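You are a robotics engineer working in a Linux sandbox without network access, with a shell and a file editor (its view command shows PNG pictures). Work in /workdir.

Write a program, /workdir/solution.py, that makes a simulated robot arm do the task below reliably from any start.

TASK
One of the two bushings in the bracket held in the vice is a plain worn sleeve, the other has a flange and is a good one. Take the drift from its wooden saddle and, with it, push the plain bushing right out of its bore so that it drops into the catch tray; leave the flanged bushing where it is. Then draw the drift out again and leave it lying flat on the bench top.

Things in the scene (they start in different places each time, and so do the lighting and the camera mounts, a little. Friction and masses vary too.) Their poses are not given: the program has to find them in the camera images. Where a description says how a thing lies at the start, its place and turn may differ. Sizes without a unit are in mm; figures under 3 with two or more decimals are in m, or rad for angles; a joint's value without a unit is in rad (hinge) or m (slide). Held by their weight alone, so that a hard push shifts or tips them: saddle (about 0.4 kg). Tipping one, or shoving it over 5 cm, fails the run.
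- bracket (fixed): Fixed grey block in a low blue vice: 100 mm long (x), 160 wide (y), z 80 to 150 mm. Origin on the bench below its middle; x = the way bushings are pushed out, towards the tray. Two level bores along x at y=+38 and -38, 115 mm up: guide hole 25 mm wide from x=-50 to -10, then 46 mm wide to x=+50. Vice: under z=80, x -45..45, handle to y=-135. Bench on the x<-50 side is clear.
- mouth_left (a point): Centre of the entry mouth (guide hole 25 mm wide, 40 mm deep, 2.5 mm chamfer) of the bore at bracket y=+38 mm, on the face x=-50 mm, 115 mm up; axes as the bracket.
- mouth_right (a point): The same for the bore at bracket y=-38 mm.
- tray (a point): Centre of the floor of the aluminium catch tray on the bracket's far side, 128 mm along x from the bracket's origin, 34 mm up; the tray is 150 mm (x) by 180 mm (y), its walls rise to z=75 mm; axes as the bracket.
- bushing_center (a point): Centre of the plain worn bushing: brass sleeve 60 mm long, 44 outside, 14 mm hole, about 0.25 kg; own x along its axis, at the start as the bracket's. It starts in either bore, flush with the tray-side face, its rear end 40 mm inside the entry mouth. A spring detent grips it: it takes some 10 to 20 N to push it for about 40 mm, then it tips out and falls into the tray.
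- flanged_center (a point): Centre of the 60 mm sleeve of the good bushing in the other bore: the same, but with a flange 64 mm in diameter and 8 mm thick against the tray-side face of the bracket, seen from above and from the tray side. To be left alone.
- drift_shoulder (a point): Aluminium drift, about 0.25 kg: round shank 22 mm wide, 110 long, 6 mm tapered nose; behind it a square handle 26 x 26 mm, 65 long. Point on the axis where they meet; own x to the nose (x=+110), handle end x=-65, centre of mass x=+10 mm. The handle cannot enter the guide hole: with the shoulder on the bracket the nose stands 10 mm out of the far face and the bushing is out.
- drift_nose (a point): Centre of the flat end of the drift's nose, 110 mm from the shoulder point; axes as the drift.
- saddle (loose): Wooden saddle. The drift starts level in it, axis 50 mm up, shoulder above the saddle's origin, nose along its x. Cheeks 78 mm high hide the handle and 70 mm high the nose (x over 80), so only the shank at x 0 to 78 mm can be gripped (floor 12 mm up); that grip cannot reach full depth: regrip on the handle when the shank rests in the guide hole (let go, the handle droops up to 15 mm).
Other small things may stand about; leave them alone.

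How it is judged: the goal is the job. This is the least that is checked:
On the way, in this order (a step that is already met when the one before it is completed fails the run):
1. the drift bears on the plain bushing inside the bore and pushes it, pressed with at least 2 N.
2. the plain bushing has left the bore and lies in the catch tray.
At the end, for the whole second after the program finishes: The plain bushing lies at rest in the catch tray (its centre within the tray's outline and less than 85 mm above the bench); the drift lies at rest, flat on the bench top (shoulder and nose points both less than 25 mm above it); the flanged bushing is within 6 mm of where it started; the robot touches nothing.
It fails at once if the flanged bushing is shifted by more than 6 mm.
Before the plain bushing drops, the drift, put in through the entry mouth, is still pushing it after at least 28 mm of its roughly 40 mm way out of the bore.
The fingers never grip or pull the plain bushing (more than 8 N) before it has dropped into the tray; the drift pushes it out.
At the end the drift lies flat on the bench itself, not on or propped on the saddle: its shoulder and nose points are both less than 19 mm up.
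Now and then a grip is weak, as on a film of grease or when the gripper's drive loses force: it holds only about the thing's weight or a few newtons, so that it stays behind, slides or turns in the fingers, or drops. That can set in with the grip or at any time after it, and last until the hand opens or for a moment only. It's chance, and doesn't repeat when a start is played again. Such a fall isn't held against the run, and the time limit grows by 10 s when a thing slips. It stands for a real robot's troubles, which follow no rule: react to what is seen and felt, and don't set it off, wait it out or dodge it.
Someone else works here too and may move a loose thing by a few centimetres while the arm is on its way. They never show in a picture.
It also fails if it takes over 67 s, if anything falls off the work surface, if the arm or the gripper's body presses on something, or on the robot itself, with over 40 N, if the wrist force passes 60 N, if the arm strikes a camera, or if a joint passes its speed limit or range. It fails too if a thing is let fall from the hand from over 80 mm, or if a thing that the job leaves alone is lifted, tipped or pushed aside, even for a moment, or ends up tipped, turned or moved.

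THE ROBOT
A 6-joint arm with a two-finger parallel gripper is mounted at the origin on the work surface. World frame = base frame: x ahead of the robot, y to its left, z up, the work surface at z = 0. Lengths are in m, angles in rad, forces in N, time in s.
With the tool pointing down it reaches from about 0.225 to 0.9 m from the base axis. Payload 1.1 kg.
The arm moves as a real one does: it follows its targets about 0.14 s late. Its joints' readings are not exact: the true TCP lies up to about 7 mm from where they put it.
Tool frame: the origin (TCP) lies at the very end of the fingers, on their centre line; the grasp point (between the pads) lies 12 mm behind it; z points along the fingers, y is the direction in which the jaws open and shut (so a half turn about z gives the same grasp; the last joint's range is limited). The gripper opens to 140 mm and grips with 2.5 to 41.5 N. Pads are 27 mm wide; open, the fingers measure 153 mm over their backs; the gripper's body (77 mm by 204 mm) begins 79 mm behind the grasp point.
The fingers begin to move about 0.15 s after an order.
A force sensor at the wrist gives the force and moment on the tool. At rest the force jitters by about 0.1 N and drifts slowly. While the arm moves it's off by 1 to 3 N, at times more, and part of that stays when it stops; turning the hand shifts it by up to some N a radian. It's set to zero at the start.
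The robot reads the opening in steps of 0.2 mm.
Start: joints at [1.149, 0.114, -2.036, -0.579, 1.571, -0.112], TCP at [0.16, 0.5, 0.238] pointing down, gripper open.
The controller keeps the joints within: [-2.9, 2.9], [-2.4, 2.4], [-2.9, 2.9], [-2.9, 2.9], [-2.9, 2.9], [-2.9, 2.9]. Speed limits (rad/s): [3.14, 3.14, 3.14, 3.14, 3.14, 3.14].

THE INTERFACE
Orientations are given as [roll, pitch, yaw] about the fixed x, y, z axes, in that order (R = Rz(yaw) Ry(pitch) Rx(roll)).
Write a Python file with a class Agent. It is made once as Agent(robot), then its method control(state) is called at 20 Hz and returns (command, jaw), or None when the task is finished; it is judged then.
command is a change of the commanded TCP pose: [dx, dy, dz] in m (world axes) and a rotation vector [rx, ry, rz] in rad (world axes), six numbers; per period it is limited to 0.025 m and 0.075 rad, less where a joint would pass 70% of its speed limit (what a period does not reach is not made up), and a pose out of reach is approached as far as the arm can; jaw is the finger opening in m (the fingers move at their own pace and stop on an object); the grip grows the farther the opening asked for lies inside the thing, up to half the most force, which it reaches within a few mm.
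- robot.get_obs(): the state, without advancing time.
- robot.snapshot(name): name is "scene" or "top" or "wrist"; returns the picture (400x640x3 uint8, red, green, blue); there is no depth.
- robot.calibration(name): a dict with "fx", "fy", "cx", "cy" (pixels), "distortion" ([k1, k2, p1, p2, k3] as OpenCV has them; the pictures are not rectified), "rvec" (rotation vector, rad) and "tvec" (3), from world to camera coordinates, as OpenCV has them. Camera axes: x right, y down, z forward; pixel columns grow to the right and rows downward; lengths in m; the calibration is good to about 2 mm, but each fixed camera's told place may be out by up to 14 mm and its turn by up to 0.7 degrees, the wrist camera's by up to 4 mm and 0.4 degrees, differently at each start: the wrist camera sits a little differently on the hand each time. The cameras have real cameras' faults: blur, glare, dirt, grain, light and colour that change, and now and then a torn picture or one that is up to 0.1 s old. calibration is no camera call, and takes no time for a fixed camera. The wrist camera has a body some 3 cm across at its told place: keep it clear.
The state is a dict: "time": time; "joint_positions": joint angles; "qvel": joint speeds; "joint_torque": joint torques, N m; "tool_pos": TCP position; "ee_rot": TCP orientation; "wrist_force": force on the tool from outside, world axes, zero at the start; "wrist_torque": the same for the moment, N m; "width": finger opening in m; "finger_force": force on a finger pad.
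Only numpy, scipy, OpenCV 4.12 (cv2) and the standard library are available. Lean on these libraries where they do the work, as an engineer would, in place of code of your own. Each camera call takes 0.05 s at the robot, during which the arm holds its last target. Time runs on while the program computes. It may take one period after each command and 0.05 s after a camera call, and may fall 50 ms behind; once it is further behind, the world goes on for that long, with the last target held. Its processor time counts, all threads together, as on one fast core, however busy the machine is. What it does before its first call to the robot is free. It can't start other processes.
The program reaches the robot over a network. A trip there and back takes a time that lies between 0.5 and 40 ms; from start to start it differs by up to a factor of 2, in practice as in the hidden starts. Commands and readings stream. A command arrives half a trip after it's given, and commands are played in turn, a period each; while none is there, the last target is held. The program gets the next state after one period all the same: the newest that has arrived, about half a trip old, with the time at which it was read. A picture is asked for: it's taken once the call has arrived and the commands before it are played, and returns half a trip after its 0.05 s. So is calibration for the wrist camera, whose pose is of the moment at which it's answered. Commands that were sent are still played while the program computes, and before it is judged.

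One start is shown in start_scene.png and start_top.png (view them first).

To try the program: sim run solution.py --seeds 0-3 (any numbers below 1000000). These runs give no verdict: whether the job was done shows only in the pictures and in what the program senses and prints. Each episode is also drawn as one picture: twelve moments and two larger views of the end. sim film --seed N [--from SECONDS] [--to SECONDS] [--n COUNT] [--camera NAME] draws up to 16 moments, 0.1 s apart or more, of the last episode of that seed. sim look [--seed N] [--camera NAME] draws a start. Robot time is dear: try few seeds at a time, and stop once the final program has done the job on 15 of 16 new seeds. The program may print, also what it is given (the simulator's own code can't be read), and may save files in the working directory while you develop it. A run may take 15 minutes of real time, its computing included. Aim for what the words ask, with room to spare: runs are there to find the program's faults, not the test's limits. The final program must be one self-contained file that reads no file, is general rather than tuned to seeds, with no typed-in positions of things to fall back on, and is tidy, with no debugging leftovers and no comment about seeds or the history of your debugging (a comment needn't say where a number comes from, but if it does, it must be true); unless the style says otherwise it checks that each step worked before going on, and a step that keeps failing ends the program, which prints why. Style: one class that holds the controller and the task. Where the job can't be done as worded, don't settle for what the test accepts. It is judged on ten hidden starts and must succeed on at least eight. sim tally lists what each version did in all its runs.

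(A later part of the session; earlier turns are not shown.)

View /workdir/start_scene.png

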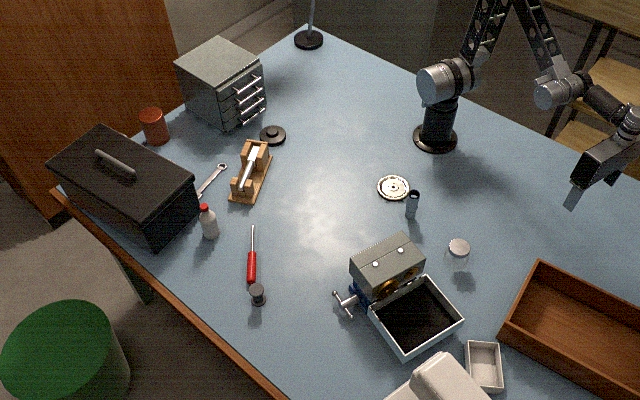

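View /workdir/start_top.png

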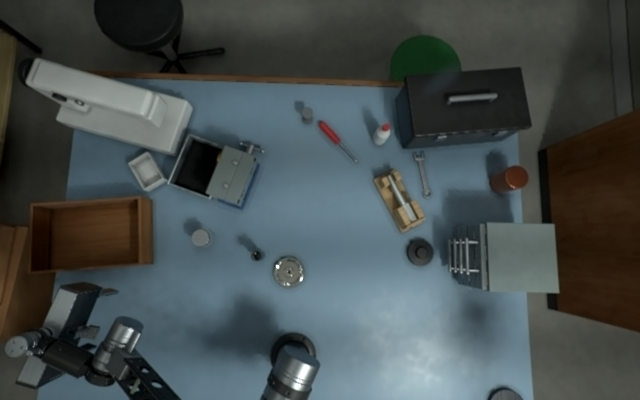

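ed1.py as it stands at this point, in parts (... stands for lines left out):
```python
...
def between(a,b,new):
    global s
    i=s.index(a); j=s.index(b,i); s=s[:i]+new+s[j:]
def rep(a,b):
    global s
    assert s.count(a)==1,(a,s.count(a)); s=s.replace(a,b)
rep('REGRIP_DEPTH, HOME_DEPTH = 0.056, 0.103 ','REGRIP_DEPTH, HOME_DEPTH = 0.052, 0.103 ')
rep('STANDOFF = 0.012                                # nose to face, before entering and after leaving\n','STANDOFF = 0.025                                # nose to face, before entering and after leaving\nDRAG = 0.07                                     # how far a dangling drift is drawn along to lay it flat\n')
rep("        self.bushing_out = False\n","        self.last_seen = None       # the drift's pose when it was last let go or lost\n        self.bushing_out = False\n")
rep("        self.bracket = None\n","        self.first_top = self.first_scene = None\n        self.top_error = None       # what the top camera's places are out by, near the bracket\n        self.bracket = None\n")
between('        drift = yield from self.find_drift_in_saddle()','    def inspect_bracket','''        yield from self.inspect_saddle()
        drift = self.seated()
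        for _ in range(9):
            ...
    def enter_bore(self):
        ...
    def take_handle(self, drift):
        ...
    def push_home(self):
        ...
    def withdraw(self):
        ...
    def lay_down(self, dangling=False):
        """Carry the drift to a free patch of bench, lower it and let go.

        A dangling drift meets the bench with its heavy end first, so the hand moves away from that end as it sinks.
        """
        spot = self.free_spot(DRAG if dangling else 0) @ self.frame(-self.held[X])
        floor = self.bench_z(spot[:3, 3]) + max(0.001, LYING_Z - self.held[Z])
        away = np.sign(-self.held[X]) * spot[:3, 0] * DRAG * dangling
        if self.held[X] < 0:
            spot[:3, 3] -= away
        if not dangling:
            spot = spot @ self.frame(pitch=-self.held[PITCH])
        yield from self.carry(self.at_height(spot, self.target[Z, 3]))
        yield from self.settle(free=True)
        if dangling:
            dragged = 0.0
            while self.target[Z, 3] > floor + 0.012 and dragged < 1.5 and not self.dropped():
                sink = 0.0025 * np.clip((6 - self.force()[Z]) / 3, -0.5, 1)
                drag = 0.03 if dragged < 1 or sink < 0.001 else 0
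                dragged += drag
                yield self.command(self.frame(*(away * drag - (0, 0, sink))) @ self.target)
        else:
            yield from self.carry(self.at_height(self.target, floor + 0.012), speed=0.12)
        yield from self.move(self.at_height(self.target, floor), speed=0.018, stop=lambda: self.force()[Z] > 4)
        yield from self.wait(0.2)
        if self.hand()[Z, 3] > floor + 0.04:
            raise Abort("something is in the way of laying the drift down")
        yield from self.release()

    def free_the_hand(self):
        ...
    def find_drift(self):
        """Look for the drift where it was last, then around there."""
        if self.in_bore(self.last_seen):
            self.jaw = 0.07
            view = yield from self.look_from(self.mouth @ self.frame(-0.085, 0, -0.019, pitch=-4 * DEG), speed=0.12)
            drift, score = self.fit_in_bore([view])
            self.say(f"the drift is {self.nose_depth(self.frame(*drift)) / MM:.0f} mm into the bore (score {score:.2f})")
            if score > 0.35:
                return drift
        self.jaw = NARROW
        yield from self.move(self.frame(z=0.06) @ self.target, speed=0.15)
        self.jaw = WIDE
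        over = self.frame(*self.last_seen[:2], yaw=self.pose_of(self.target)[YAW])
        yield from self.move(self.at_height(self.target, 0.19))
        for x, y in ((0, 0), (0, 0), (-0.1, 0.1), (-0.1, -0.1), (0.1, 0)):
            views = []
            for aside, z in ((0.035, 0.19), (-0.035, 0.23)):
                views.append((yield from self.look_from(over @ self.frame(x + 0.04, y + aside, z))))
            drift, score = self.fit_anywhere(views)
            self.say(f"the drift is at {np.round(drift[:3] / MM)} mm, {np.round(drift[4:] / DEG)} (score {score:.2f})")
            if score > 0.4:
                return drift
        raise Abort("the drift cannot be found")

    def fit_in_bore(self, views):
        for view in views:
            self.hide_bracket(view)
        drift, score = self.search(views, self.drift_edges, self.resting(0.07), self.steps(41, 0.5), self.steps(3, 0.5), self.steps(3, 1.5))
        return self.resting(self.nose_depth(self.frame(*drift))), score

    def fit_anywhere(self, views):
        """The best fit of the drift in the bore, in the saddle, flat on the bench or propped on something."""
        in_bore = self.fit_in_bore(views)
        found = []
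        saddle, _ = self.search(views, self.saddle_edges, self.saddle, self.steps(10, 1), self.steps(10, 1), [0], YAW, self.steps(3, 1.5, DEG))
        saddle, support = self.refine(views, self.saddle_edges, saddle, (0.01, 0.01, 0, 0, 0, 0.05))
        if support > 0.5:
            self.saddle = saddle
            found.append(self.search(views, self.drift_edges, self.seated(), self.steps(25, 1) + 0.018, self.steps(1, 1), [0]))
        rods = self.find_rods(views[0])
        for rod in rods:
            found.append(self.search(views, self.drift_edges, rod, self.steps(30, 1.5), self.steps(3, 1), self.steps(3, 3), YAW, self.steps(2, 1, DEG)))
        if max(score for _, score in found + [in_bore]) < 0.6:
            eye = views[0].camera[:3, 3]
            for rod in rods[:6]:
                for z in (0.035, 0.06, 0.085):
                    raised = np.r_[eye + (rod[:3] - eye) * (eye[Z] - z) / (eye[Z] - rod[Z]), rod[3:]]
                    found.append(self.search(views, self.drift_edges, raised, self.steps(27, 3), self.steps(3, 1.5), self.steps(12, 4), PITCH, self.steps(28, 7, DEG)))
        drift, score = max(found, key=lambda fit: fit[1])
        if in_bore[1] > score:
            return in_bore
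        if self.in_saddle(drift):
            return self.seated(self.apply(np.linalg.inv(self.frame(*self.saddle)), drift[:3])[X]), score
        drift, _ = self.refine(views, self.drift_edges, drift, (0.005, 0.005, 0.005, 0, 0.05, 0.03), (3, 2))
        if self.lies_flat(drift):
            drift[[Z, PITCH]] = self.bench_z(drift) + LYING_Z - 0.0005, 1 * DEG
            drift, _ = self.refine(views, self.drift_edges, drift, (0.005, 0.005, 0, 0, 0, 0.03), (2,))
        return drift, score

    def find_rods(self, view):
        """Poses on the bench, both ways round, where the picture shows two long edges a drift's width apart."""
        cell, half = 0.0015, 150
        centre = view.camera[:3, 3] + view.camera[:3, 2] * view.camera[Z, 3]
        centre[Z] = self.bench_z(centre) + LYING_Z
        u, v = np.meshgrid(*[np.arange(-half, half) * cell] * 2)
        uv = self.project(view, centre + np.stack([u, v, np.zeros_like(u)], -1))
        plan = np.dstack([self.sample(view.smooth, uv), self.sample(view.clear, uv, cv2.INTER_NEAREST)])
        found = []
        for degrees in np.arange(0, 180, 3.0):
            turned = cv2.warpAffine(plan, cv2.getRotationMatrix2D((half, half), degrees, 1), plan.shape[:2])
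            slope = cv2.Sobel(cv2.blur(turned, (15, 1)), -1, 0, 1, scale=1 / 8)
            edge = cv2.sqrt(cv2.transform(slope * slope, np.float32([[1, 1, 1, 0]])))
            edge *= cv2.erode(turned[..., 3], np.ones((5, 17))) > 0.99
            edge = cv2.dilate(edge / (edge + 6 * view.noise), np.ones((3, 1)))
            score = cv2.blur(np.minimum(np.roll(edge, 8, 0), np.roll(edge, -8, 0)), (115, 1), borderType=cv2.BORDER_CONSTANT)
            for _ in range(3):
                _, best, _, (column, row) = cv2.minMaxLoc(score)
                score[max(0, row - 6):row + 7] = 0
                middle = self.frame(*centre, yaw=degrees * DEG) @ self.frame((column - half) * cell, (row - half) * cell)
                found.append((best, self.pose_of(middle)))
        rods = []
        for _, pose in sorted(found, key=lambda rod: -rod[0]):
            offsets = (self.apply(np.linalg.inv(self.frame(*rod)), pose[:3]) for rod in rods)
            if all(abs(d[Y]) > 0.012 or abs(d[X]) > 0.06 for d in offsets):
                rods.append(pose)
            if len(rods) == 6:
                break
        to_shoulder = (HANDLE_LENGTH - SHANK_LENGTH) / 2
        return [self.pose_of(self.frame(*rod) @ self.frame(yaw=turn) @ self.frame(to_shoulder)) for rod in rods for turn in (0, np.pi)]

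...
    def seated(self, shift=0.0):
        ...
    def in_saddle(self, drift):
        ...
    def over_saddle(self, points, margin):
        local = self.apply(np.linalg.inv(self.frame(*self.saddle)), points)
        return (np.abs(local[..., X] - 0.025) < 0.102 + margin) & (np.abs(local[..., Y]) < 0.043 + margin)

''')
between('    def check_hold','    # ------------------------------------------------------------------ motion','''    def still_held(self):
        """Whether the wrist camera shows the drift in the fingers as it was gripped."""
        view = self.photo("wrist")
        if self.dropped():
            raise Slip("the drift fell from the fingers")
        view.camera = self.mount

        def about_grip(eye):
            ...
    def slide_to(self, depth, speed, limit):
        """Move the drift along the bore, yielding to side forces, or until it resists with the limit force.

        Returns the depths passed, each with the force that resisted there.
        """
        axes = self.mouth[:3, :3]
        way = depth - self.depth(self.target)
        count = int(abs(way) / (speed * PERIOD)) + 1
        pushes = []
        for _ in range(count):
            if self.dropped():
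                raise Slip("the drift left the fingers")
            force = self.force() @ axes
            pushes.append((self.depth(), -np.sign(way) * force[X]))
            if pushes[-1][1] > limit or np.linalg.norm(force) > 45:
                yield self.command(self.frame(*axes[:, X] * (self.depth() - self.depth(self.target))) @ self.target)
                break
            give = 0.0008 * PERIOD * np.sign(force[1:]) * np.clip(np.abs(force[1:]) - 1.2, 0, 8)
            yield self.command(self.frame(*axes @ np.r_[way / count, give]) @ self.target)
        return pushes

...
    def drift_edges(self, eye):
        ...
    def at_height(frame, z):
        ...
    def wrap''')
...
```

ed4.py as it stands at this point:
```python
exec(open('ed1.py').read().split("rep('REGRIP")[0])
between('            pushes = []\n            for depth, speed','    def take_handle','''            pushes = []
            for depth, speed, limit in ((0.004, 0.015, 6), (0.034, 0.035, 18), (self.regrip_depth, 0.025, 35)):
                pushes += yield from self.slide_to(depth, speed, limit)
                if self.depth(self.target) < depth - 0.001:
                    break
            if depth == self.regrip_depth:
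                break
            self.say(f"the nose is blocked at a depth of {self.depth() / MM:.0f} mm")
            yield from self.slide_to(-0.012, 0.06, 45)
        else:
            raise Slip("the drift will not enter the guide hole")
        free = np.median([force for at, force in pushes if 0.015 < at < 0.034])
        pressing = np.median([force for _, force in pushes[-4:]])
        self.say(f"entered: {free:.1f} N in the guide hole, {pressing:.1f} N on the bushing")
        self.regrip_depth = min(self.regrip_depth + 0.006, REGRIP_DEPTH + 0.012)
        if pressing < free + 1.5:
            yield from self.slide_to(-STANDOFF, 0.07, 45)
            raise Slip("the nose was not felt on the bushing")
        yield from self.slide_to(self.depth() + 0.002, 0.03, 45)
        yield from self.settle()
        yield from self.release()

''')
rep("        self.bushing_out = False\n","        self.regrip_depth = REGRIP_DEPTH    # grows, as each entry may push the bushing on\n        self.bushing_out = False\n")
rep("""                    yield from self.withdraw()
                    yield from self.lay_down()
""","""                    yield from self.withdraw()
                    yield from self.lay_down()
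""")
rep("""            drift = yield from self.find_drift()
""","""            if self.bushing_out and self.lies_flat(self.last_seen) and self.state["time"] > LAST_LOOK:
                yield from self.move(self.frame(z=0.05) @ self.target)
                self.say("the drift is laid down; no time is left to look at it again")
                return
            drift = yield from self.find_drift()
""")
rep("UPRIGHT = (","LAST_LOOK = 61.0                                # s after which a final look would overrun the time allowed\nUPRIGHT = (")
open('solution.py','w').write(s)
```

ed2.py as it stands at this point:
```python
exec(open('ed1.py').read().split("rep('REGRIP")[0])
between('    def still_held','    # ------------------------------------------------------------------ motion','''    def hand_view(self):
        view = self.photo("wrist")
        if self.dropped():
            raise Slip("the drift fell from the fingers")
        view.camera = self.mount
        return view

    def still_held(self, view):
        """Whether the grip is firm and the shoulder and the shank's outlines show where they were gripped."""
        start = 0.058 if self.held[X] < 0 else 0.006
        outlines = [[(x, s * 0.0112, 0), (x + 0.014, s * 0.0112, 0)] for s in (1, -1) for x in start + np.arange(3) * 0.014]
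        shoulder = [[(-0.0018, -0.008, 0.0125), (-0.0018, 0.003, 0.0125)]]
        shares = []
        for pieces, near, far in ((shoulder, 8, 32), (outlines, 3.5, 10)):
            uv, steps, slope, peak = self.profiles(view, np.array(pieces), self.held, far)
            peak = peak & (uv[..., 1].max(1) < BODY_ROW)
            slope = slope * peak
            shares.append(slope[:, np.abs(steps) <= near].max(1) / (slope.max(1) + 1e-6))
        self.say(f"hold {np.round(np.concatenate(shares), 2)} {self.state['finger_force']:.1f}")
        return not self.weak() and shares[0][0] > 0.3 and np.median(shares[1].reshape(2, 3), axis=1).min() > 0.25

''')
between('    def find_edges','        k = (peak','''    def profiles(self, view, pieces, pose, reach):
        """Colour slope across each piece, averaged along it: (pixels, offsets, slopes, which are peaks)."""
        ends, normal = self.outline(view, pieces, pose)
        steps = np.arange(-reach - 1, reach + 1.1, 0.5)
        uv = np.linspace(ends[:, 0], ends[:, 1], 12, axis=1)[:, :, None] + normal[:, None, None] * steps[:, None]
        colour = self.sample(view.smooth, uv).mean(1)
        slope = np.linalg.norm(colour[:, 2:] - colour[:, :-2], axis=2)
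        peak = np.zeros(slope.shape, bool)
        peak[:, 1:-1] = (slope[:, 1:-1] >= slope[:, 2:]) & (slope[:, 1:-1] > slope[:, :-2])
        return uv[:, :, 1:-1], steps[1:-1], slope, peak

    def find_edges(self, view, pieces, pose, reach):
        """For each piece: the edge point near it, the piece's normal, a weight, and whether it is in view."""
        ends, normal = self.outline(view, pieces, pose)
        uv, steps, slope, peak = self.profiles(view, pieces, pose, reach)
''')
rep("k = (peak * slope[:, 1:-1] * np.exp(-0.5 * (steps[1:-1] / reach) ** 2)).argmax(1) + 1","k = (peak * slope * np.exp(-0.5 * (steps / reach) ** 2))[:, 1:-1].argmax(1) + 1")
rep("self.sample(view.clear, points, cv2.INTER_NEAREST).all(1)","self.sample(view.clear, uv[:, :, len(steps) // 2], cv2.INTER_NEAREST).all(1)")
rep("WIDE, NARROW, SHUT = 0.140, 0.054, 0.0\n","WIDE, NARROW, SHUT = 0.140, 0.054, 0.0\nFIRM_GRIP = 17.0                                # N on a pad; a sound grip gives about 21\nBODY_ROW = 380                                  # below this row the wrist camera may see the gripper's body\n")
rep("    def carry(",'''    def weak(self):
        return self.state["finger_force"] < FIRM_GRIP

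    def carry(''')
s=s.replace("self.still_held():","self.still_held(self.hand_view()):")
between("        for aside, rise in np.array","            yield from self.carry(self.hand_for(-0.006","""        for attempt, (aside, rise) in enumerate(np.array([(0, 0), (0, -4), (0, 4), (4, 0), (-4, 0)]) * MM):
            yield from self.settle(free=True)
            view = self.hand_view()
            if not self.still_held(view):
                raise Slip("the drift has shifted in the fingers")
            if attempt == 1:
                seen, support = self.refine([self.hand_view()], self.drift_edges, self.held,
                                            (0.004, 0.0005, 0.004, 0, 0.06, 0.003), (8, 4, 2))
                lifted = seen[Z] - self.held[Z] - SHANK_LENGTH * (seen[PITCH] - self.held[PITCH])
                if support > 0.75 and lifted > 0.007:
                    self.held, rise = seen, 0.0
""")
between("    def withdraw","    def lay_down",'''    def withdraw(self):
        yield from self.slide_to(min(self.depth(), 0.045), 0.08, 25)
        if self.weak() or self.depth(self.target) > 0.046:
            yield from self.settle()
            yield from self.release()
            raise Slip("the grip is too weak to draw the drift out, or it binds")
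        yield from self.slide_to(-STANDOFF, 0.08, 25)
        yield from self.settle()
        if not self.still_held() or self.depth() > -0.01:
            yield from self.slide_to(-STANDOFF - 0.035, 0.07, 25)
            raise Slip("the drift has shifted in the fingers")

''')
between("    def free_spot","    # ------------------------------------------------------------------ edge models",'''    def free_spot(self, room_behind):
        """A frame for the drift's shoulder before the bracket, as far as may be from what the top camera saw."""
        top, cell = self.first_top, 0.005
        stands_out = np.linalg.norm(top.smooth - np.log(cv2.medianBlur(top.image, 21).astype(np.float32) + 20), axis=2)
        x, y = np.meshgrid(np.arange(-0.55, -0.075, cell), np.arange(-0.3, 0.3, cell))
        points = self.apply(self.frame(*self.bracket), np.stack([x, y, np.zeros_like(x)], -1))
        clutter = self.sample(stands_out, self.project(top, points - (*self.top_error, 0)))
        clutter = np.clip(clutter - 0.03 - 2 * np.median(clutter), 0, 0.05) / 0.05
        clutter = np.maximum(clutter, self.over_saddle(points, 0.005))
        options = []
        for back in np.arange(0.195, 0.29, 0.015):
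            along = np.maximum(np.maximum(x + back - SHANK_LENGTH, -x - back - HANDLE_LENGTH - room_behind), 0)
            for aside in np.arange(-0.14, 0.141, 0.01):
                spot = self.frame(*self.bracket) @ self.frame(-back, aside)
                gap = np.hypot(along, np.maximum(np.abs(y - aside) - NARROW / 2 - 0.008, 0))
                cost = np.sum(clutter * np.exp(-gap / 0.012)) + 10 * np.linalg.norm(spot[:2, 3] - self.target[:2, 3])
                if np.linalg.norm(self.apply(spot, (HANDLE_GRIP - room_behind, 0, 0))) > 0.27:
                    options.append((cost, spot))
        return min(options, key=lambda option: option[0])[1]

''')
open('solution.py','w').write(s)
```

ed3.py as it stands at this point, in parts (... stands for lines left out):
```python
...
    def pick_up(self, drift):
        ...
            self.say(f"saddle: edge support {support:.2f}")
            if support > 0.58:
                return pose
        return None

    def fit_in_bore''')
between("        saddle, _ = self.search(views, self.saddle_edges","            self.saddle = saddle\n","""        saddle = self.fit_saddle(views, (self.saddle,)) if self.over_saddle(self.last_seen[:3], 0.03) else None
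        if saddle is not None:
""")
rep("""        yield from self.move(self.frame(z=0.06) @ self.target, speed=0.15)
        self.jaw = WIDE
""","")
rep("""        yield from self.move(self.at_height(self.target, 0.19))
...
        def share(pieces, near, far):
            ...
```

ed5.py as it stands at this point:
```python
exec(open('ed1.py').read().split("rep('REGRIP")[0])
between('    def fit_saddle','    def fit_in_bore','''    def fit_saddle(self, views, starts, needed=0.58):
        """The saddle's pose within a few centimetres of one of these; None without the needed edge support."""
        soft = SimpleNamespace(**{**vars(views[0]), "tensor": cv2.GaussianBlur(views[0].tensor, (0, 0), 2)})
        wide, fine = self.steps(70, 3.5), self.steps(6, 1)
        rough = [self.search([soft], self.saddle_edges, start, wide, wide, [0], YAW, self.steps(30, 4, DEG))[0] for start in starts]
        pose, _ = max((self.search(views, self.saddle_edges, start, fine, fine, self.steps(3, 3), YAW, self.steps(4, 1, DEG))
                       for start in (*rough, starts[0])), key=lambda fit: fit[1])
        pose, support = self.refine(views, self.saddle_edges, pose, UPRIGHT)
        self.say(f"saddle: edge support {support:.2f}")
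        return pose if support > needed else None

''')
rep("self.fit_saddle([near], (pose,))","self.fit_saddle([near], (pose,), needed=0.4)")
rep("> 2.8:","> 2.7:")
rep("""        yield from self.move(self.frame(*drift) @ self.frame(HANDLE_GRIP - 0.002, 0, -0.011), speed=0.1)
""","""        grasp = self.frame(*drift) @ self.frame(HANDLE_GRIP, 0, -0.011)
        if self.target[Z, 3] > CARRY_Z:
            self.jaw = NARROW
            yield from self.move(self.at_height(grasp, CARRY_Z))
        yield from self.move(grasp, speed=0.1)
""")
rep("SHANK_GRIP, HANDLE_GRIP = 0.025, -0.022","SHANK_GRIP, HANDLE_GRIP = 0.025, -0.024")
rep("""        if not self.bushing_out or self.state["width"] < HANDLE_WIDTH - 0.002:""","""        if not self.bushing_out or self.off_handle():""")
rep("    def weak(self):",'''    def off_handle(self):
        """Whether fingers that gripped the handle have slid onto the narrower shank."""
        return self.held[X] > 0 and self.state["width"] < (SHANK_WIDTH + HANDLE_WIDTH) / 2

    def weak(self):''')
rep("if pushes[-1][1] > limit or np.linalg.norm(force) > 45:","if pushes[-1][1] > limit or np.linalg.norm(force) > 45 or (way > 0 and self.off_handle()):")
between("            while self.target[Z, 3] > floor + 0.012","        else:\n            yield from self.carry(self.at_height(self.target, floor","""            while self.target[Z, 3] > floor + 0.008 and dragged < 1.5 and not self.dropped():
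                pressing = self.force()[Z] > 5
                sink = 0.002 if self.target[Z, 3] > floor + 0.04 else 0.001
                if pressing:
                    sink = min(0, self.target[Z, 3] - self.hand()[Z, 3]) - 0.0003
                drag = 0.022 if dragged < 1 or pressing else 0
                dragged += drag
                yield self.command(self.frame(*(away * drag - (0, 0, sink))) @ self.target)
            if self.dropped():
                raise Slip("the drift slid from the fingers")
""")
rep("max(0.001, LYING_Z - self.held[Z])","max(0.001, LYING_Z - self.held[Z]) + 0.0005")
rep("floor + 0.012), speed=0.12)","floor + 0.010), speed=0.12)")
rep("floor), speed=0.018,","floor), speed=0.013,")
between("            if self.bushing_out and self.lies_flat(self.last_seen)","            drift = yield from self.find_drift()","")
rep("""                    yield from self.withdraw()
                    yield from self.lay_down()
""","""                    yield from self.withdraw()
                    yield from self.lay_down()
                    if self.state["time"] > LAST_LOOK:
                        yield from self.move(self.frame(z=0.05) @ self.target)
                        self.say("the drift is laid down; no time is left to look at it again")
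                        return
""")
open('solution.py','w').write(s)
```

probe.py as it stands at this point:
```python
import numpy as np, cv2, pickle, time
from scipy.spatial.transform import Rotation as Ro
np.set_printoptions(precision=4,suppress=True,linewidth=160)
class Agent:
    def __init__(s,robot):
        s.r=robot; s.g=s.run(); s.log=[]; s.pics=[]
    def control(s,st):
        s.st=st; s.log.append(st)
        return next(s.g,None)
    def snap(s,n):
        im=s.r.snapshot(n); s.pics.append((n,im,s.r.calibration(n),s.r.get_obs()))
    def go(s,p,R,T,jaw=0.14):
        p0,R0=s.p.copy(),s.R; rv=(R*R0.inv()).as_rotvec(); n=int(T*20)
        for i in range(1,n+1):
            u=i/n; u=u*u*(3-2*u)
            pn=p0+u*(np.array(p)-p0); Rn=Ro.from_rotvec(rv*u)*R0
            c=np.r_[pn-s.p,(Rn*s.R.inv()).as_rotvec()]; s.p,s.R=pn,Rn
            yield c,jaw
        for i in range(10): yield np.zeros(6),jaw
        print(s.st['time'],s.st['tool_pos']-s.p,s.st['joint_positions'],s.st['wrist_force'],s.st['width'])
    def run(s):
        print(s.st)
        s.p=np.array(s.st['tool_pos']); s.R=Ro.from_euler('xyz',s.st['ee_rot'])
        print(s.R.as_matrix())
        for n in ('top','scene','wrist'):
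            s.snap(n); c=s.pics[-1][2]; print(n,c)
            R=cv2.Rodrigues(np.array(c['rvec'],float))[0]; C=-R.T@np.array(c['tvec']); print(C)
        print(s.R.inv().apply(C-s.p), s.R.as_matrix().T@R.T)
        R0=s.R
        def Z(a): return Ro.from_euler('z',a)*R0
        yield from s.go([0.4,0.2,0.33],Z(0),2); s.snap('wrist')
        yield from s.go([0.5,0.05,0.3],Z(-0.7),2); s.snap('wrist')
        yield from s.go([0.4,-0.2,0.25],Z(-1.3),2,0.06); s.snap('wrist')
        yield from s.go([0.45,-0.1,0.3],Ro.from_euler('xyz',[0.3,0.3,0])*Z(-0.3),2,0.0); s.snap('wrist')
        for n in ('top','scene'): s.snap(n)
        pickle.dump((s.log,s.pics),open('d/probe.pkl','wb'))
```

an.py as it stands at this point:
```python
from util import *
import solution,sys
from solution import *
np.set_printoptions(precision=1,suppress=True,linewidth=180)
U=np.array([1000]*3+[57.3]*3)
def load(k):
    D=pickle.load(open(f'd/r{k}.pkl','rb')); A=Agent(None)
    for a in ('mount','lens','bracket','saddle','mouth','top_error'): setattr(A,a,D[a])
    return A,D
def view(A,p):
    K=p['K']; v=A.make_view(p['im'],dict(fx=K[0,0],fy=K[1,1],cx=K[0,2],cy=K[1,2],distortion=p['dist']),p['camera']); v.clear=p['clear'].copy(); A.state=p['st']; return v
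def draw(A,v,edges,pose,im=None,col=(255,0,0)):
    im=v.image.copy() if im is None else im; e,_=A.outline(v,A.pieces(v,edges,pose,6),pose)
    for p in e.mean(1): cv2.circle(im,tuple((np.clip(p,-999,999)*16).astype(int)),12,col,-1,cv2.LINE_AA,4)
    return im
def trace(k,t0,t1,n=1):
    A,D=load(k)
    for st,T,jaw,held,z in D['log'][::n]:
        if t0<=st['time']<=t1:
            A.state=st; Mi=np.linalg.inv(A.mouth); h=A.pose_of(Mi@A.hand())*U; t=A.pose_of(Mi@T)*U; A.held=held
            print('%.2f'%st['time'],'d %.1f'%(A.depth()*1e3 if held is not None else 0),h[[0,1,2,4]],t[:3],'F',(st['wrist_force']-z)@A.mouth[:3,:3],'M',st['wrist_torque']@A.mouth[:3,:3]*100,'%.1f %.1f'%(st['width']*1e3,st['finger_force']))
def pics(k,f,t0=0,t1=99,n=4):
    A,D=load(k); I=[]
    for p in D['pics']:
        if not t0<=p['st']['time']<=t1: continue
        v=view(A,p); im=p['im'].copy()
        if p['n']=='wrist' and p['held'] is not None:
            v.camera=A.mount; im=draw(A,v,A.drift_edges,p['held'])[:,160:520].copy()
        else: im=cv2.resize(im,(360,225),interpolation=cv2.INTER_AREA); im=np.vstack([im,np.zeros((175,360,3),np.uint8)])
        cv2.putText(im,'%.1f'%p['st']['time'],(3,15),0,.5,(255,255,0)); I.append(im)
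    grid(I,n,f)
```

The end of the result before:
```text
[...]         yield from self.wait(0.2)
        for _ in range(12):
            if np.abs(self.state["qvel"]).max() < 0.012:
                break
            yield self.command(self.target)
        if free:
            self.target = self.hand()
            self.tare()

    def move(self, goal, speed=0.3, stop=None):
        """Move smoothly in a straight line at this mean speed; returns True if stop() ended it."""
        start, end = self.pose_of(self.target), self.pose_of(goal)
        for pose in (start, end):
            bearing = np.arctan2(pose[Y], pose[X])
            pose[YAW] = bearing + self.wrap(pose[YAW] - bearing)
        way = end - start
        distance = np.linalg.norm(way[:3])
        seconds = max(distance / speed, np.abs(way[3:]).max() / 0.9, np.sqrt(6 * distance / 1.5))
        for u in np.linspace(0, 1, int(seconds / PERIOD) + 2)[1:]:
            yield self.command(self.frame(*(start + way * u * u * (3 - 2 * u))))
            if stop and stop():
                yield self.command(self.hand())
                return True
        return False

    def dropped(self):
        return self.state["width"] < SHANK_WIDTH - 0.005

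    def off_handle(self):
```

```bash
cd /workdir; cat > ed9.py <<'E'
exec(open('ed1.py').read().split("rep('REGRIP")[0])
rep("""            if score > 0.35:
                return drift
""","""            if score > 0.42:
                return drift
        yield from self.move(self.at_height(self.target, CARRY_Z + 0.02), speed=0.25)
        self.jaw = WIDE
""")
rep("LAST_LOOK = 61.0","LAST_LOOK = 60.0")
rep("if pressing < free + 1.5:","if pressing < free + 1.5 or self.depth() < 0.036:")
rep("        yield from self.slide_to(self.depth() + 0.002, 0.03, 45)\n","        yield from self.slide_to(self.depth() + 0.002, 0.03, 45)    # ease off before letting go\n")
rep("""        if self.dropped():
            raise Slip("the fingers closed on nothing")""","""        if self.dropped():
            yield from self.release()
            self.last_seen[Z] = LYING_Z
            raise Slip("the fingers closed on nothing")""")
rep("""        yield from self.carry(self.at_height(spot, self.target[Z, 3]))
""","""        if self.target[Z, 3] < 0.09:
            yield from self.carry(self.at_height(self.target, CARRY_Z))
        yield from self.carry(self.at_height(spot, self.target[Z, 3]))
""")
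rep("""            if attempt == 1:
""","""            if attempt == 1:    # a small turn in the fingers lifts the nose; aim again if one shows
""")
rep('''    """The drift is no longer held as it was."""''','''    """A step went wrong in a way that putting the drift down and looking for it again can mend."""''')
between("        saddle = self.fit_saddle(views, (self.saddle,)) if","        drift, score = max(found, key","""        near_saddle = not self.bushing_out and self.over_saddle(self.last_seen[:3], 0.1)
        saddle = self.fit_saddle(views, (self.saddle,)) if near_saddle else None
        if saddle is not None:
            self.saddle = saddle
            found.append(self.search(views, self.drift_edges, self.seated(0.018), self.steps(25, 1), self.steps(1, 1), [0]))
        rods = self.find_rods(views[0])
        for rod in rods:
            found.append(self.search(views, self.drift_edges, rod, self.steps(30, 1.5), self.steps(3, 1), self.steps(3, 3),
                                     YAW, self.steps(2, 1, DEG)))
        if max(score for _, score in found + [in_bore]) < 0.6:
            eye = views[0].camera[:3, 3]
            for rod in rods[:6]:
                for z in (0.035, 0.06, 0.085):
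                    raised = np.r_[eye + (rod[:3] - eye) * (eye[Z] - z) / (eye[Z] - rod[Z]), rod[3:]]
                    found.append(self.search(views, self.drift_edges, raised, self.steps(27, 3), self.steps(3, 1.5),
                                             self.steps(12, 4), PITCH, self.steps(28, 7, DEG)))
""")
rep("self.resting(0.07), self.steps(41, 0.5), self.steps(3, 0.5), self.steps(3, 1.5))","self.resting(0.07),\n                                   self.steps(41, 0.5), self.steps(3, 0.5), self.steps(3, 1.5))")
rep("self.steps(30, 4, DEG))[0] for start in starts]","self.steps(30, 4, DEG))[0]\n                 for start in starts]")
rep("        return [self.pose_of(self.frame(*rod) @ self.frame(yaw=turn) @ self.frame(to_shoulder)) for rod in rods for turn in (0, np.pi)]","        return [self.pose_of(self.frame(*rod) @ self.frame(yaw=turn) @ self.frame(to_shoulder))\n                for rod in rods for turn in (0, np.pi)]")
rep("np.zeros(6), self.steps(6, 0.75), self.steps(6, 0.75), self.steps(6, 1.5))","np.zeros(6),\n                              self.steps(6, 0.75), self.steps(6, 0.75), self.steps(6, 1.5))")
between("            self.bracket, score = max((","            if score > 0.3:","""            fits = (self.search([top], self.fixture_edges, start, self.steps(30, 2.5), self.steps(20, 2.5), [0],
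                                YAW, self.steps(6, 2, DEG)) for start in starts)
            self.bracket, score = max(fits, key=lambda fit: fit[1])
""")
rep("    def fit_saddle(","    # ------------------------------------------------------------------ fitting the saddle and the drift\n\n    def fit_saddle(")
open('solution.py','w').write(s)
E
python3 ed9.py; awk 'length>128{print FILENAME": "FNR": "length}' solution.py; sed -n '535,$p' solution.py; python3 -c "import solution" && sim run solution.py --seeds 100-103
```

```text

    def weak(self):
        return self.state["finger_force"] < FIRM_GRIP

    def carry(self, goal, speed=0.2):
        if (yield from self.move(goal, speed, stop=lambda: self.dropped() or np.linalg.norm(self.force()) > 15)):
            raise Slip("the drift fell from the fingers" if self.dropped() else "the drift met something")

    def slide_to(self, depth, speed, limit):
        """Move the drift along the bore, yielding to side forces, or until it resists with the limit force.

        Returns the depths passed, each with the force that resisted there.
        """
        axes = self.mouth[:3, :3]
        way = depth - self.depth(self.target)
        count = int(abs(way) / (speed * PERIOD)) + 1
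        pushes = []
        for _ in range(count):
            if self.dropped():
                raise Slip("the drift left the fingers")
            force = self.force() @ axes
            pushes.append((self.depth(), -np.sign(way) * force[X]))
            if pushes[-1][1] > limit or np.linalg.norm(force) > 45 or (way > 0 and self.off_handle()):
                yield self.command(self.frame(*axes[:, X] * (self.depth() - self.depth(self.target))) @ self.target)
                break
            give = 0.0008 * PERIOD * np.sign(force[1:]) * np.clip(np.abs(force[1:]) - 1.2, 0, 8)
            yield self.command(self.frame(*axes @ np.r_[way / count, give]) @ self.target)
        return pushes

    def grip(self, drift, width):
        """Close the fingers on the drift, which they centre, and note how it lies in the hand."""
        self.held = self.pose_of(np.linalg.inv(self.hand()) @ self.frame(*drift))
        self.held[[Y, ROLL, YAW]] = 0
        self.jaw = SHUT
        for _ in range(40):
            before = self.state["width"]
            yield self.command(self.target)
            if self.state["width"] < width + 0.012 and abs(self.state["width"] - before) < 1e-4:
                break
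        yield from self.wait(0.1)
        self.say(f"gripped: {self.state['width'] / MM:.1f} mm, {self.state['finger_force']:.0f} N")
        if self.dropped():
            yield from self.release()
            self.last_seen[Z] = LYING_Z
            raise Slip("the fingers closed on nothing")

    def release(self):
        self.last_seen = self.pose_of(self.hand() @ self.frame(*self.held))
        self.held = None
        self.jaw = self.state["width"] + 0.02 if self.state["width"] > SHANK_WIDTH / 2 else NARROW
        yield from self.wait_for_fingers()

    def wait_for_fingers(self):
        for _ in range(30):
            if abs(self.state["width"] - self.jaw) < 0.004:
                break
            yield self.command(self.target)

    def look_from(self, hand, speed=0.3):
        yield from self.move(hand, speed)
        yield from self.settle(free=True)
        return self.photo("wrist")

    # ------------------------------------------------------------------ finding things

    def calibrate_wrist_camera(self):
        """Correct the camera's told place on the hand so that the fingers appear where they are."""
        self.lens = self.robot.calibration("wrist")
        self.mount = np.linalg.inv(self.hand()) @ self.camera_frame(self.lens)
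        view = self.make_view(self.picture("wrist"), self.lens, self.mount)
        pose, _ = self.search([view], self.finger_edges, np.zeros(6),
                              self.steps(6, 0.75), self.steps(6, 0.75), self.steps(6, 1.5))
        pose, support = self.refine([view], self.finger_edges, pose, (0.005, 0.005, 0.005, 0, 0, 0), (3, 2))
        if support > 0.5:
            self.mount = self.frame(*-pose) @ self.mount
        else:
            self.say("the fingers are not clear in the wrist camera; using its told place")

    def survey(self):
        """Rough poses from the top camera, and what the bench and the tray look like before the job."""
        for _ in range(3):
            top = self.photo("top")
            plan, grid = self.plan_view(top, 0.06)
            x, y, yaw = self.find_rectangle(-np.log(plan.mean(2) + 10), grid, 0.125, 0.17, 0.015)
            starts = (self.pose_of(self.frame(x, y, yaw=a) @ self.frame(-0.135)) for a in (yaw, yaw + np.pi))
            fits = (self.search([top], self.fixture_edges, start, self.steps(30, 2.5), self.steps(20, 2.5), [0],
                                YAW, self.steps(6, 2, DEG)) for start in starts)
            self.bracket, score = max(fits, key=lambda fit: fit[1])
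            if score > 0.3:
                self.saddle = self.rough_saddle(top)
                self.first_top, self.first_scene = top, self.photo("scene")
                return
        raise Abort("the top camera does not show the bracket")

    def rough_saddle(self, top):
        plan, grid = self.plan_view(top, 0.04)
        warmth = self.warmth(plan)
        x, y, yaw = self.find_rectangle(np.clip(warmth - np.median(warmth), 0, 0.25), grid, 0.21, 0.085, 0.025)
        if np.cos(yaw - self.bracket[YAW]) < -0.3:
            yaw += np.pi
        return self.pose_of(self.frame(x, y, yaw=yaw) @ self.frame(-0.025))

    @staticmethod
    def warmth(colours):
        """High for wood and brass, about nothing for grey, negative for the bench."""
        colours = colours.astype(np.float32)
        return (colours[..., 0] + colours[..., 1] - 2 * colours[..., 2]) / (colours.sum(-1) + 30)

    def plan_view(self, view, z, cell=0.005):
        """The picture as a map of the plane at this height, over the arm's working area."""
        x, y = np.meshgrid(np.arange(0.1, 0.95, cell), np.arange(-0.6, 0.6, cell))
        grid = np.stack([x, y, np.full_like(x, z)], -1)
        return self.sample(cv2.GaussianBlur(view.image, (0, 0), 0.8), self.project(view, grid)).astype(np.float32), grid

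    @staticmethod
    def find_rectangle(values, grid, length, width, band):
        """Centre and turn of the rectangle that stands out most from the band around it."""
        cell = grid[0, 1, X] - grid[0, 0, X]
        n = int(np.hypot(length / 2 + band, width / 2 + band) / cell) + 1
        u, v = np.meshgrid(*[np.arange(-n, n + 1) * cell] * 2)
        found = []
        for yaw in np.arange(0, 180, 5) * DEG:
            c, s = np.cos(yaw), np.sin(yaw)
            outside = np.maximum(np.abs(u * c + v * s) - length / 2, np.abs(v * c - u * s) - width / 2)
            inner, ring = outside < 0, (outside >= 0) & (outside < band)
            score = cv2.filter2D(values, -1, (inner / inner.sum() - ring / ring.sum()).astype(np.float32))
            found.append((score.max(), *grid.reshape(-1, 3)[score.argmax(), :2], yaw))
        return max(found)[1:]

    def flange_brass(self, view, bracket, side):
        """How much warmer than the block the picture is where a flange's rim would be on this side."""
        angle, x = np.meshgrid(np.linspace(-70, 70, 29) * DEG, (0.052, 0.054, 0.056))
        rim = np.stack([x, side * BORE_Y + 0.032 * np.sin(angle), BORE_Z + 0.032 * np.cos(angle)], -1)
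        block = rim * (1, 1, 0) + (-0.03, 0, 0.15)
        rim, block = (self.warmth(self.sample(view.image, self.project(view, self.apply(self.frame(*bracket), p))))
                      for p in (rim, block))
        return max(0.0, float(np.median(rim) - np.median(block)))

    def bushing_in_tray(self):
        """Whether the scene camera shows a bushing's worth of new brass in the tray."""
        x, y = np.meshgrid(np.arange(0.070, 0.19, 0.002), np.arange(-0.08, 0.08, 0.002))
        points = self.apply(self.frame(*self.bracket), np.stack([x, y, np.full_like(x, 0.06)], -1))
        before, after = (self.warmth(cv2.GaussianBlur(self.sample(v.image, self.project(v, points)), (0, 0), 1.5))
                         for v in (self.first_scene, self.photo("scene")))
        square_mm = np.sum(after - np.maximum(before, np.median(after)) > 0.15) * 4
        return square_mm > 500

    def free_spot(self, room_behind):
        """A frame for the drift's shoulder before the bracket, as far as may be from what the top camera saw."""
        top, cell = self.first_top, 0.005
        stands_out = np.linalg.norm(top.smooth - np.log(cv2.medianBlur(top.image, 21).astype(np.float32) + 20), axis=2)
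        x, y = np.meshgrid(np.arange(-0.55, -0.075, cell), np.arange(-0.3, 0.3, cell))
        points = self.apply(self.frame(*self.bracket), np.stack([x, y, np.zeros_like(x)], -1))
        clutter = self.sample(stands_out, self.project(top, points - (*self.top_error, 0)))
        clutter = np.clip(clutter - 0.03 - 2 * np.median(clutter), 0, 0.05) / 0.05
        maybe_tall = clutter * ~self.over_saddle(points, 0.03)
        clutter = np.maximum(clutter, self.over_saddle(points, 0.005))
        options = []
        for back in np.arange(0.195, 0.29, 0.015):
            along = np.maximum(np.maximum(x + back - SHANK_LENGTH, -x - back - HANDLE_LENGTH - room_behind), 0)
            for aside in np.arange(-0.14, 0.141, 0.01):
                spot = self.frame(*self.bracket) @ self.frame(-back, aside)
                gap = np.hypot(along, np.maximum(np.abs(y - aside) - NARROW / 2 - 0.008, 0))
                under_hand = (np.abs(x + back + room_behind / 2) < 0.075 + room_behind / 2) & (np.abs(y - aside) < 0.12)
                cost = (np.sum(clutter * np.exp(-gap / 0.012)) + 0.05 * maybe_tall[under_hand].sum()
                        + 10 * np.linalg.norm(spot[:2, 3] - self.target[:2, 3]))
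                if np.linalg.norm(self.apply(spot, (HANDLE_GRIP - room_behind, 0, 0))) > 0.27:
                    options.append((cost, spot))
        return min(options, key=lambda option: option[0])[1]

    # ------------------------------------------------------------------ edge models, mm

    @staticmethod
    def rectangle(x0, x1, y0, y1, z):
        corners = [(x0, y0, z), (x1, y0, z), (x1, y1, z), (x0, y1, z)]
        return [(corners[i - 1], corners[i]) for i in range(4)]

    def bracket_edges(self, eye):
        return self.rectangle(-49.7, 49.7, -79.7, 79.7, 151.1)

    def fixture_edges(self, eye):
        return self.bracket_edges(eye) + self.rectangle(53, 203, -90, 90, 75)[1:]

    def saddle_edges(self, eye):
        edges = [((126, -38, 8.5), (126, 38, 8.5))]
        for s in (1, -1):
            edges.append(((14, s * 43, 8.5), (122, s * 43, 8.5)))
            edges += self.rectangle(-64.2, -2.7, s * 15.7, s * 35, 76.5)
            edges += self.rectangle(80.8, 107.7, s * 13, s * 32, 68.5)
        return edges

    def drift_edges(self, eye):
        """The outlines of shank and handle as seen from this point; shoulder and ends count double."""
        edges = 2 * [((-1.8, -10, 12.5), (-1.8, 10, 12.5)), ((-64.6, -10, 12.2), (-64.6, 10, 12.2)),
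                     ((110, -6, 2), (110, 6, 2))]
        towards = np.arctan2(eye[Z], eye[Y])
        spread = np.arccos(min(1.0, 11 / np.hypot(eye[Y], eye[Z])))
        for s in (1, -1):
            y, z = np.cos(towards + s * spread), np.sin(towards + s * spread)
            edges.append(((4, 11.2 * y, 11.2 * z), (103, 11.2 * y, 11.2 * z)))
            edges.append(((104.5, 11 * y, 11 * z), (109.5, 8.3 * y, 8.3 * z)))
            z = -11 if s * eye[Y] > 13 else 11
            edges.append(((-62, s * 13, z), (-3, s * 13, z)))
        return edges

    def finger_edges(self, eye):
        edges = []
        for s in (1, -1):
            y = s * (self.state["width"] / MM / 2 + 0.4)
            edges += [((11, y, 1), (-11, y, 1)), ((-13, y, 4), (-13, y, 48)),
                      ((13.5, y + s * 6, 4), (13.5, y + s * 8.4, 48))]
        return edges

    # ------------------------------------------------------------------ pictures and edge fitting

    def picture(self, name):
        """The median of three pictures, which leaves out a torn or stale one and some of the grain."""
        a, b, c = (self.robot.snapshot(name) for _ in range(3))
        return np.maximum(np.minimum(a, b), np.minimum(np.maximum(a, b), c))

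    def photo(self, name):
        image = self.picture(name)
        if name != "wrist":
            lens = self.robot.calibration(name)
            return self.make_view(image, lens, self.camera_frame(lens))
        self.state = self.robot.get_obs()
        view = self.make_view(image, self.lens, self.hand() @ self.mount)
        for s in (1, -1):
            self.hide(view, self.hand(), [(x, s * (self.state["width"] / 2 + y), z) for x in (-0.0145, 0.0145)
                                          for y, z in ((-0.001, -0.001), (0.008, -0.001), (-0.001, 0.09), (0.015, 0.09))])
        return view

    def hide(self, view, frame, corners):
        """Leave out of all fits what a convex solid covers."""
        hull = cv2.convexHull(self.project(view, self.apply(frame, corners)).astype(np.int32))
        cv2.fillConvexPoly(view.clear, hull, 0)

    def hide_bracket(self, view):
        self.hide(view, self.frame(*self.bracket), [(x, y, 0.15) for x in (-0.052, 0.07) for y in (-0.08, 0.08)])

    def camera_frame(self, lens):
        world = np.eye(4)
        world[:3, :3] = Rotation.from_rotvec(np.array(lens["rvec"], float)).as_matrix()
        world[:3, 3] = lens["tvec"]
        return np.linalg.inv(world)

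    @staticmethod
    def make_view(image, lens, camera):
        smooth = cv2.GaussianBlur(np.log(image.astype(np.float32) + 20), (0, 0), 1.0)
        gx, gy = (cv2.Sobel(smooth, -1, *d, scale=1 / 8) for d in ((1, 0), (0, 1)))
        add = np.ones((1, 3), np.float32)
        tensor = cv2.merge([cv2.transform(p, add) for p in (gx * gx, gx * gy, gy * gy)])
        K = np.array([[lens["fx"], 0, lens["cx"]], [0, lens["fy"], lens["cy"]], [0, 0, 1]])
        clear = np.zeros(image.shape[:2], np.uint8)
        clear[3:-3, 3:-3] = 1
        noise = float(np.sqrt(np.median(tensor[::4, ::4, 0] + tensor[::4, ::4, 2])))
        return SimpleNamespace(image=image, smooth=smooth, tensor=tensor, K=K, dist=np.asarray(lens["distortion"], float),
                               camera=camera, clear=clear, noise=max(noise, 0.004))

    def project(self, view, points):
        local = self.apply(np.linalg.inv(view.camera), points)
        local[..., 2] = np.maximum(local[..., 2], 0.01)
        if not view.dist.any():
            return (local @ view.K.T)[..., :2] / local[..., 2:]
        uv = cv2.projectPoints(local.reshape(-1, 3), np.zeros(3), np.zeros(3), view.K, view.dist)[0]
        return uv.reshape(*local.shape[:-1], 2)

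    @staticmethod
    def sample(image, uv, how=cv2.INTER_LINEAR):
        flat = uv.reshape(uv.shape[0], -1, 2).astype(np.float32)
        return cv2.remap(image, flat, None, how).reshape(uv.shape[:-1] + image.shape[2:])

    def pieces(self, view, edges, pose, length):
        """The model's edges cut into short pieces: their end points in the model's frame, m."""
        eye = self.apply(np.linalg.inv(self.frame(*pose)), view.camera[:3, 3]) / MM
        out = []
        for a, b in np.array(edges(eye), float):
            cuts = np.linspace(a, b, max(1, round(np.linalg.norm(b - a) / length)) + 1)
            out += zip(cuts[:-1], cuts[1:])
        return np.array(out) * MM

    def outline(self, view, pieces, pose):
        ends = self.project(view, self.apply(self.frame(*pose), pieces))
        along = ends[:, 1] - ends[:, 0]
        normal = along[:, ::-1] * (1, -1) / (np.linalg.norm(along, axis=1, keepdims=True) + 1e-9)
        return ends, normal

    def edge_strength(self, view, uv, normal):
        xx, xy, yy = np.moveaxis(self.sample(view.tensor, uv, cv2.INTER_NEAREST), -1, 0)
        nx, ny = normal.T.astype(np.float32)
        across = np.maximum(xx * (nx * nx) + xy * (2 * nx * ny) + yy * (ny * ny), 0)
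        e = np.maximum(np.sqrt(across) - 2 * np.sqrt(np.maximum(xx + yy - across, 0)), 0)
        return e / (e + 3 * view.noise)

    def search(self, views, edges, pose, dx, dy, dz, turn_axis=YAW, turns=(0,)):
        """Best of the poses made of a shift (own axes) and a turn; returns it and its score, 0 to 1."""
        grid = np.stack(np.meshgrid(dx, dy, dz), -1).reshape(-1, 3)
        best, best_score = None, -1
        models = [self.pieces(v, edges, pose, 6) for v in views]
        for turn in turns:
            trial = np.array(pose, float)
            trial[turn_axis] += turn
            shifts = grid @ self.frame(*trial)[:3, :3].T
            total, seen, count = 0, 0, 0
            for view, pieces in zip(views, models):
                normal = self.outline(view, pieces, trial)[1]
                points = self.apply(self.frame(*trial), pieces.mean(1))
                uv = self.project(view, points)
                slope = np.array([self.project(view, points + d * MM) - uv for d in np.eye(3)]) / MM
                uv = (uv.ravel() + shifts @ slope.reshape(3, -1)).reshape(len(shifts), -1, 2).astype(np.float32)
                clear = self.sample(view.clear, uv, cv2.INTER_NEAREST)
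                total = total + (self.edge_strength(view, uv, normal) * clear).sum(1)
                seen = seen + clear.sum(1)
                count += len(pieces)
            score = total / np.maximum(seen, 0.6 * count)
            if score.max() > best_score:
                best_score, best = score.max(), trial
                best[:3] += shifts[score.argmax()]
        return best, float(best_score)

    def profiles(self, view, pieces, pose, reach):
        """Colour slope across each piece, averaged along it: (pixels, offsets, slopes, which are peaks)."""
        ends, normal = self.outline(view, pieces, pose)
        steps = np.arange(-reach - 1, reach + 1.1, 0.5)
        uv = np.linspace(ends[:, 0], ends[:, 1], 12, axis=1)[:, :, None] + normal[:, None, None] * steps[:, None]
        colour = self.sample(view.smooth, uv).mean(1)
        slope = np.linalg.norm(colour[:, 2:] - colour[:, :-2], axis=2)
        peak = np.zeros(slope.shape, bool)
        peak[:, 1:-1] = (slope[:, 1:-1] >= slope[:, 2:]) & (slope[:, 1:-1] > slope[:, :-2])
        return uv[:, :, 1:-1], steps[1:-1], slope, peak

    def find_edges(self, view, pieces, pose, reach):
        """For each piece: the edge point near it, the piece's normal, a weight, and whether it is in view."""
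        ends, normal = self.outline(view, pieces, pose)
        uv, steps, slope, peak = self.profiles(view, pieces, pose, reach)
        k = (peak * slope * np.exp(-0.5 * (steps / reach) ** 2))[:, 1:-1].argmax(1) + 1
        lo, mid, hi = (slope[np.arange(len(k)), k + d] for d in (-1, 0, 1))
        offset = steps[k] + np.clip(0.25 * (lo - hi) / np.minimum(lo - 2 * mid + hi, -1e-9), -0.5, 0.5)
        seen = self.sample(view.clear, uv[:, :, len(steps) // 2], cv2.INTER_NEAREST).all(1)
        weight = seen * peak.any(1) * mid ** 2 / (mid ** 2 + (2 * view.noise) ** 2)
        return ends.mean(1) + normal * offset[:, None], normal, weight, seen

    def refine(self, views, edges, pose, sigma, reaches=(5, 3, 2)):
        """Fit the pose to the pictures' edges; sigma is how far each coordinate may be out (0: fixed)."""
        start, sigma = np.array(pose, float), np.array(sigma, float)
        free = np.flatnonzero(sigma)

        def moved(step):
            pose = start.copy()
            pose[free] += step * sigma[free]
            return pose

        def misses(step):
            T = self.frame(*moved(step))
            return np.concatenate([((self.project(v, self.apply(T, p)).mean(1) - f[0]) * f[1]).sum(1)
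                                   for v, p, f in zip(views, models, found)])

        step = np.zeros(len(free))
        for reach in reaches:
            models = [self.pieces(v, edges, moved(step), 12) for v in views]
            found = [self.find_edges(v, p, moved(step), reach) for v, p in zip(views, models)]
            weight = np.concatenate([f[2] for f in found])
            step = least_squares(lambda s: np.r_[misses(s) * weight, 0.5 * s], step,
                                 loss="cauchy", f_scale=0.25 * reach, max_nfev=8, xtol=1e-3).x
        seen = sum(f[3].sum() for f in found)
        support = ((np.abs(misses(step)) < 1.5) & (weight > 0.3)).sum() / max(seen, len(weight) / 2)
        return moved(step), float(support)

    # ------------------------------------------------------------------ geometry

    @staticmethod
    def frame(x=0.0, y=0.0, z=0.0, roll=0.0, pitch=0.0, yaw=0.0):
        T = np.eye(4)
        T[:3, :3] = Rotation.from_euler("xyz", [roll, pitch, yaw]).as_matrix()
        T[:3, 3] = x, y, z
        return T

    @staticmethod
    def apply(T, points):
        return np.asarray(points, float) @ T[:3, :3].T + T[:3, 3]

    @staticmethod
    def pose_of(frame):
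        return np.r_[frame[:3, 3], Rotation.from_matrix(frame[:3, :3]).as_euler("xyz")]

    @staticmethod
    def at_height(frame, z):
        frame = frame.copy()
        frame[Z, 3] = z
        return frame

    @staticmethod
    def wrap(angle):
        return (angle + np.pi) % (2 * np.pi) - np.pi

    @staticmethod
    def steps(reach, step, unit=MM):
        return np.arange(-reach, reach + step / 2, step) * unit
seed 100: ran (34.14 s, 0.89 s of it while the program computed)
  peaks (forces smoothed over 0.04 s; joint_speed as a share of its limit): {'wrist_N': 7.88, 'joint_speed': 0.43}
  printed:
      4.5 s  bracket: edge support 0.90, flange left 0.34, right 0.00
     10.0 s  gripped: 21.4 mm, 21 N
     16.1 s  entered: 0.6 N in the guide hole, 6.2 N on the bushing
     17.8 s  the drift is 50 mm into the bore (score 0.69)
     18.6 s  gripped: 25.9 mm, 21 N
     21.2 s  pushed from 51 to 104 mm with up to 7 N
     24.1 s  trouble: the drift has shifted in the fingers
     32.3 s  the drift is at [ 343. -175.   15.] mm (score 0.71)
     32.3 s  done: the bushing is in the tray, and the drift lies flat on the bench
seed 101: ran (31.71 s, 0.87 s of it while the program computed)
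  peaks (forces smoothed over 0.04 s; joint_speed as a share of its limit): {'wrist_N': 6.11, 'joint_speed': 0.31}
  printed:
      4.3 s  bracket: edge support 0.85, flange left 0.32, right 0.02
      9.9 s  gripped: 21.4 mm, 21 N
     16.4 s  entered: -0.3 N in the guide hole, 4.9 N on the bushing
     18.0 s  the drift is 48 mm into the bore (score 0.71)
     18.8 s  gripped: 25.9 mm, 21 N
     21.4 s  pushed from 47 to 103 mm with up to 6 N
     29.9 s  the drift is at [ 566. -300.   15.] mm (score 0.79)
     29.9 s  done: the bushing is in the tray, and the drift lies flat on the bench
seed 102: ran (30.68 s, 0.87 s of it while the program computed)
  peaks (forces smoothed over 0.04 s; joint_speed as a share of its limit): {'wrist_N': 9.63, 'joint_speed': 0.36}
  printed:
      4.3 s  bracket: edge support 0.90, flange left 0.00, right 0.07
      9.7 s  gripped: 21.6 mm, 21 N
     15.9 s  entered: 0.6 N in the guide hole, 5.3 N on the bushing
     17.4 s  the drift is 50 mm into the bore (score 0.76)
     18.3 s  gripped: 25.9 mm, 21 N
     20.8 s  pushed from 50 to 103 mm with up to 7 N
     28.8 s  the drift is at [436. -72.  16.] mm (score 0.73)
     28.8 s  done: the bushing is in the tray, and the drift lies flat on the bench
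seed 103: ran (56.12 s, 1.25 s of it while the program computed)
  peaks (forces smoothed over 0.04 s; joint_speed as a share of its limit): {'wrist_N': 22.17, 'joint_speed': 0.36}
  printed:
      4.3 s  bracket: edge support 0.90, flange left 0.02, right 0.28
     10.1 s  gripped: 21.4 mm, 21 N
     15.4 s  the nose is blocked at a depth of 1 mm
     17.6 s  the nose is blocked at a depth of 2 mm
     19.6 s  the nose is blocked at a depth of 1 mm
     21.5 s  the nose is blocked at a depth of 1 mm
     23.5 s  the nose is blocked at a depth of 2 mm
     23.8 s  trouble: the drift will not enter the guide hole
     31.6 s  the drift is at [414. -47.  16.] mm (score 0.70)
     35.3 s  gripped: 21.6 mm, 21 N
     41.3 s  entered: 0.5 N in the guide hole, 5.7 N on the bushing
     42.9 s  the drift is 51 mm into the bore (score 0.59)
     43.8 s  gripped: 26.3 mm, 20 N
     46.3 s  pushed from 52 to 104 mm with up to 5 N
     54.3 s  the drift is at [484. -63.  16.] mm (score 0.74)
     54.3 s  done: the bushing is in the tray, and the drift lies flat on the bench
seed 100 drawn, picture: /workdir/pics/film_53_100.png
seed 101 drawn, picture: /workdir/pics/film_53_101.png
seed 102 drawn, picture: /workdir/pics/film_53_102.png
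seed 103 drawn, picture: /workdir/pics/film_53_103.png
4 run
```

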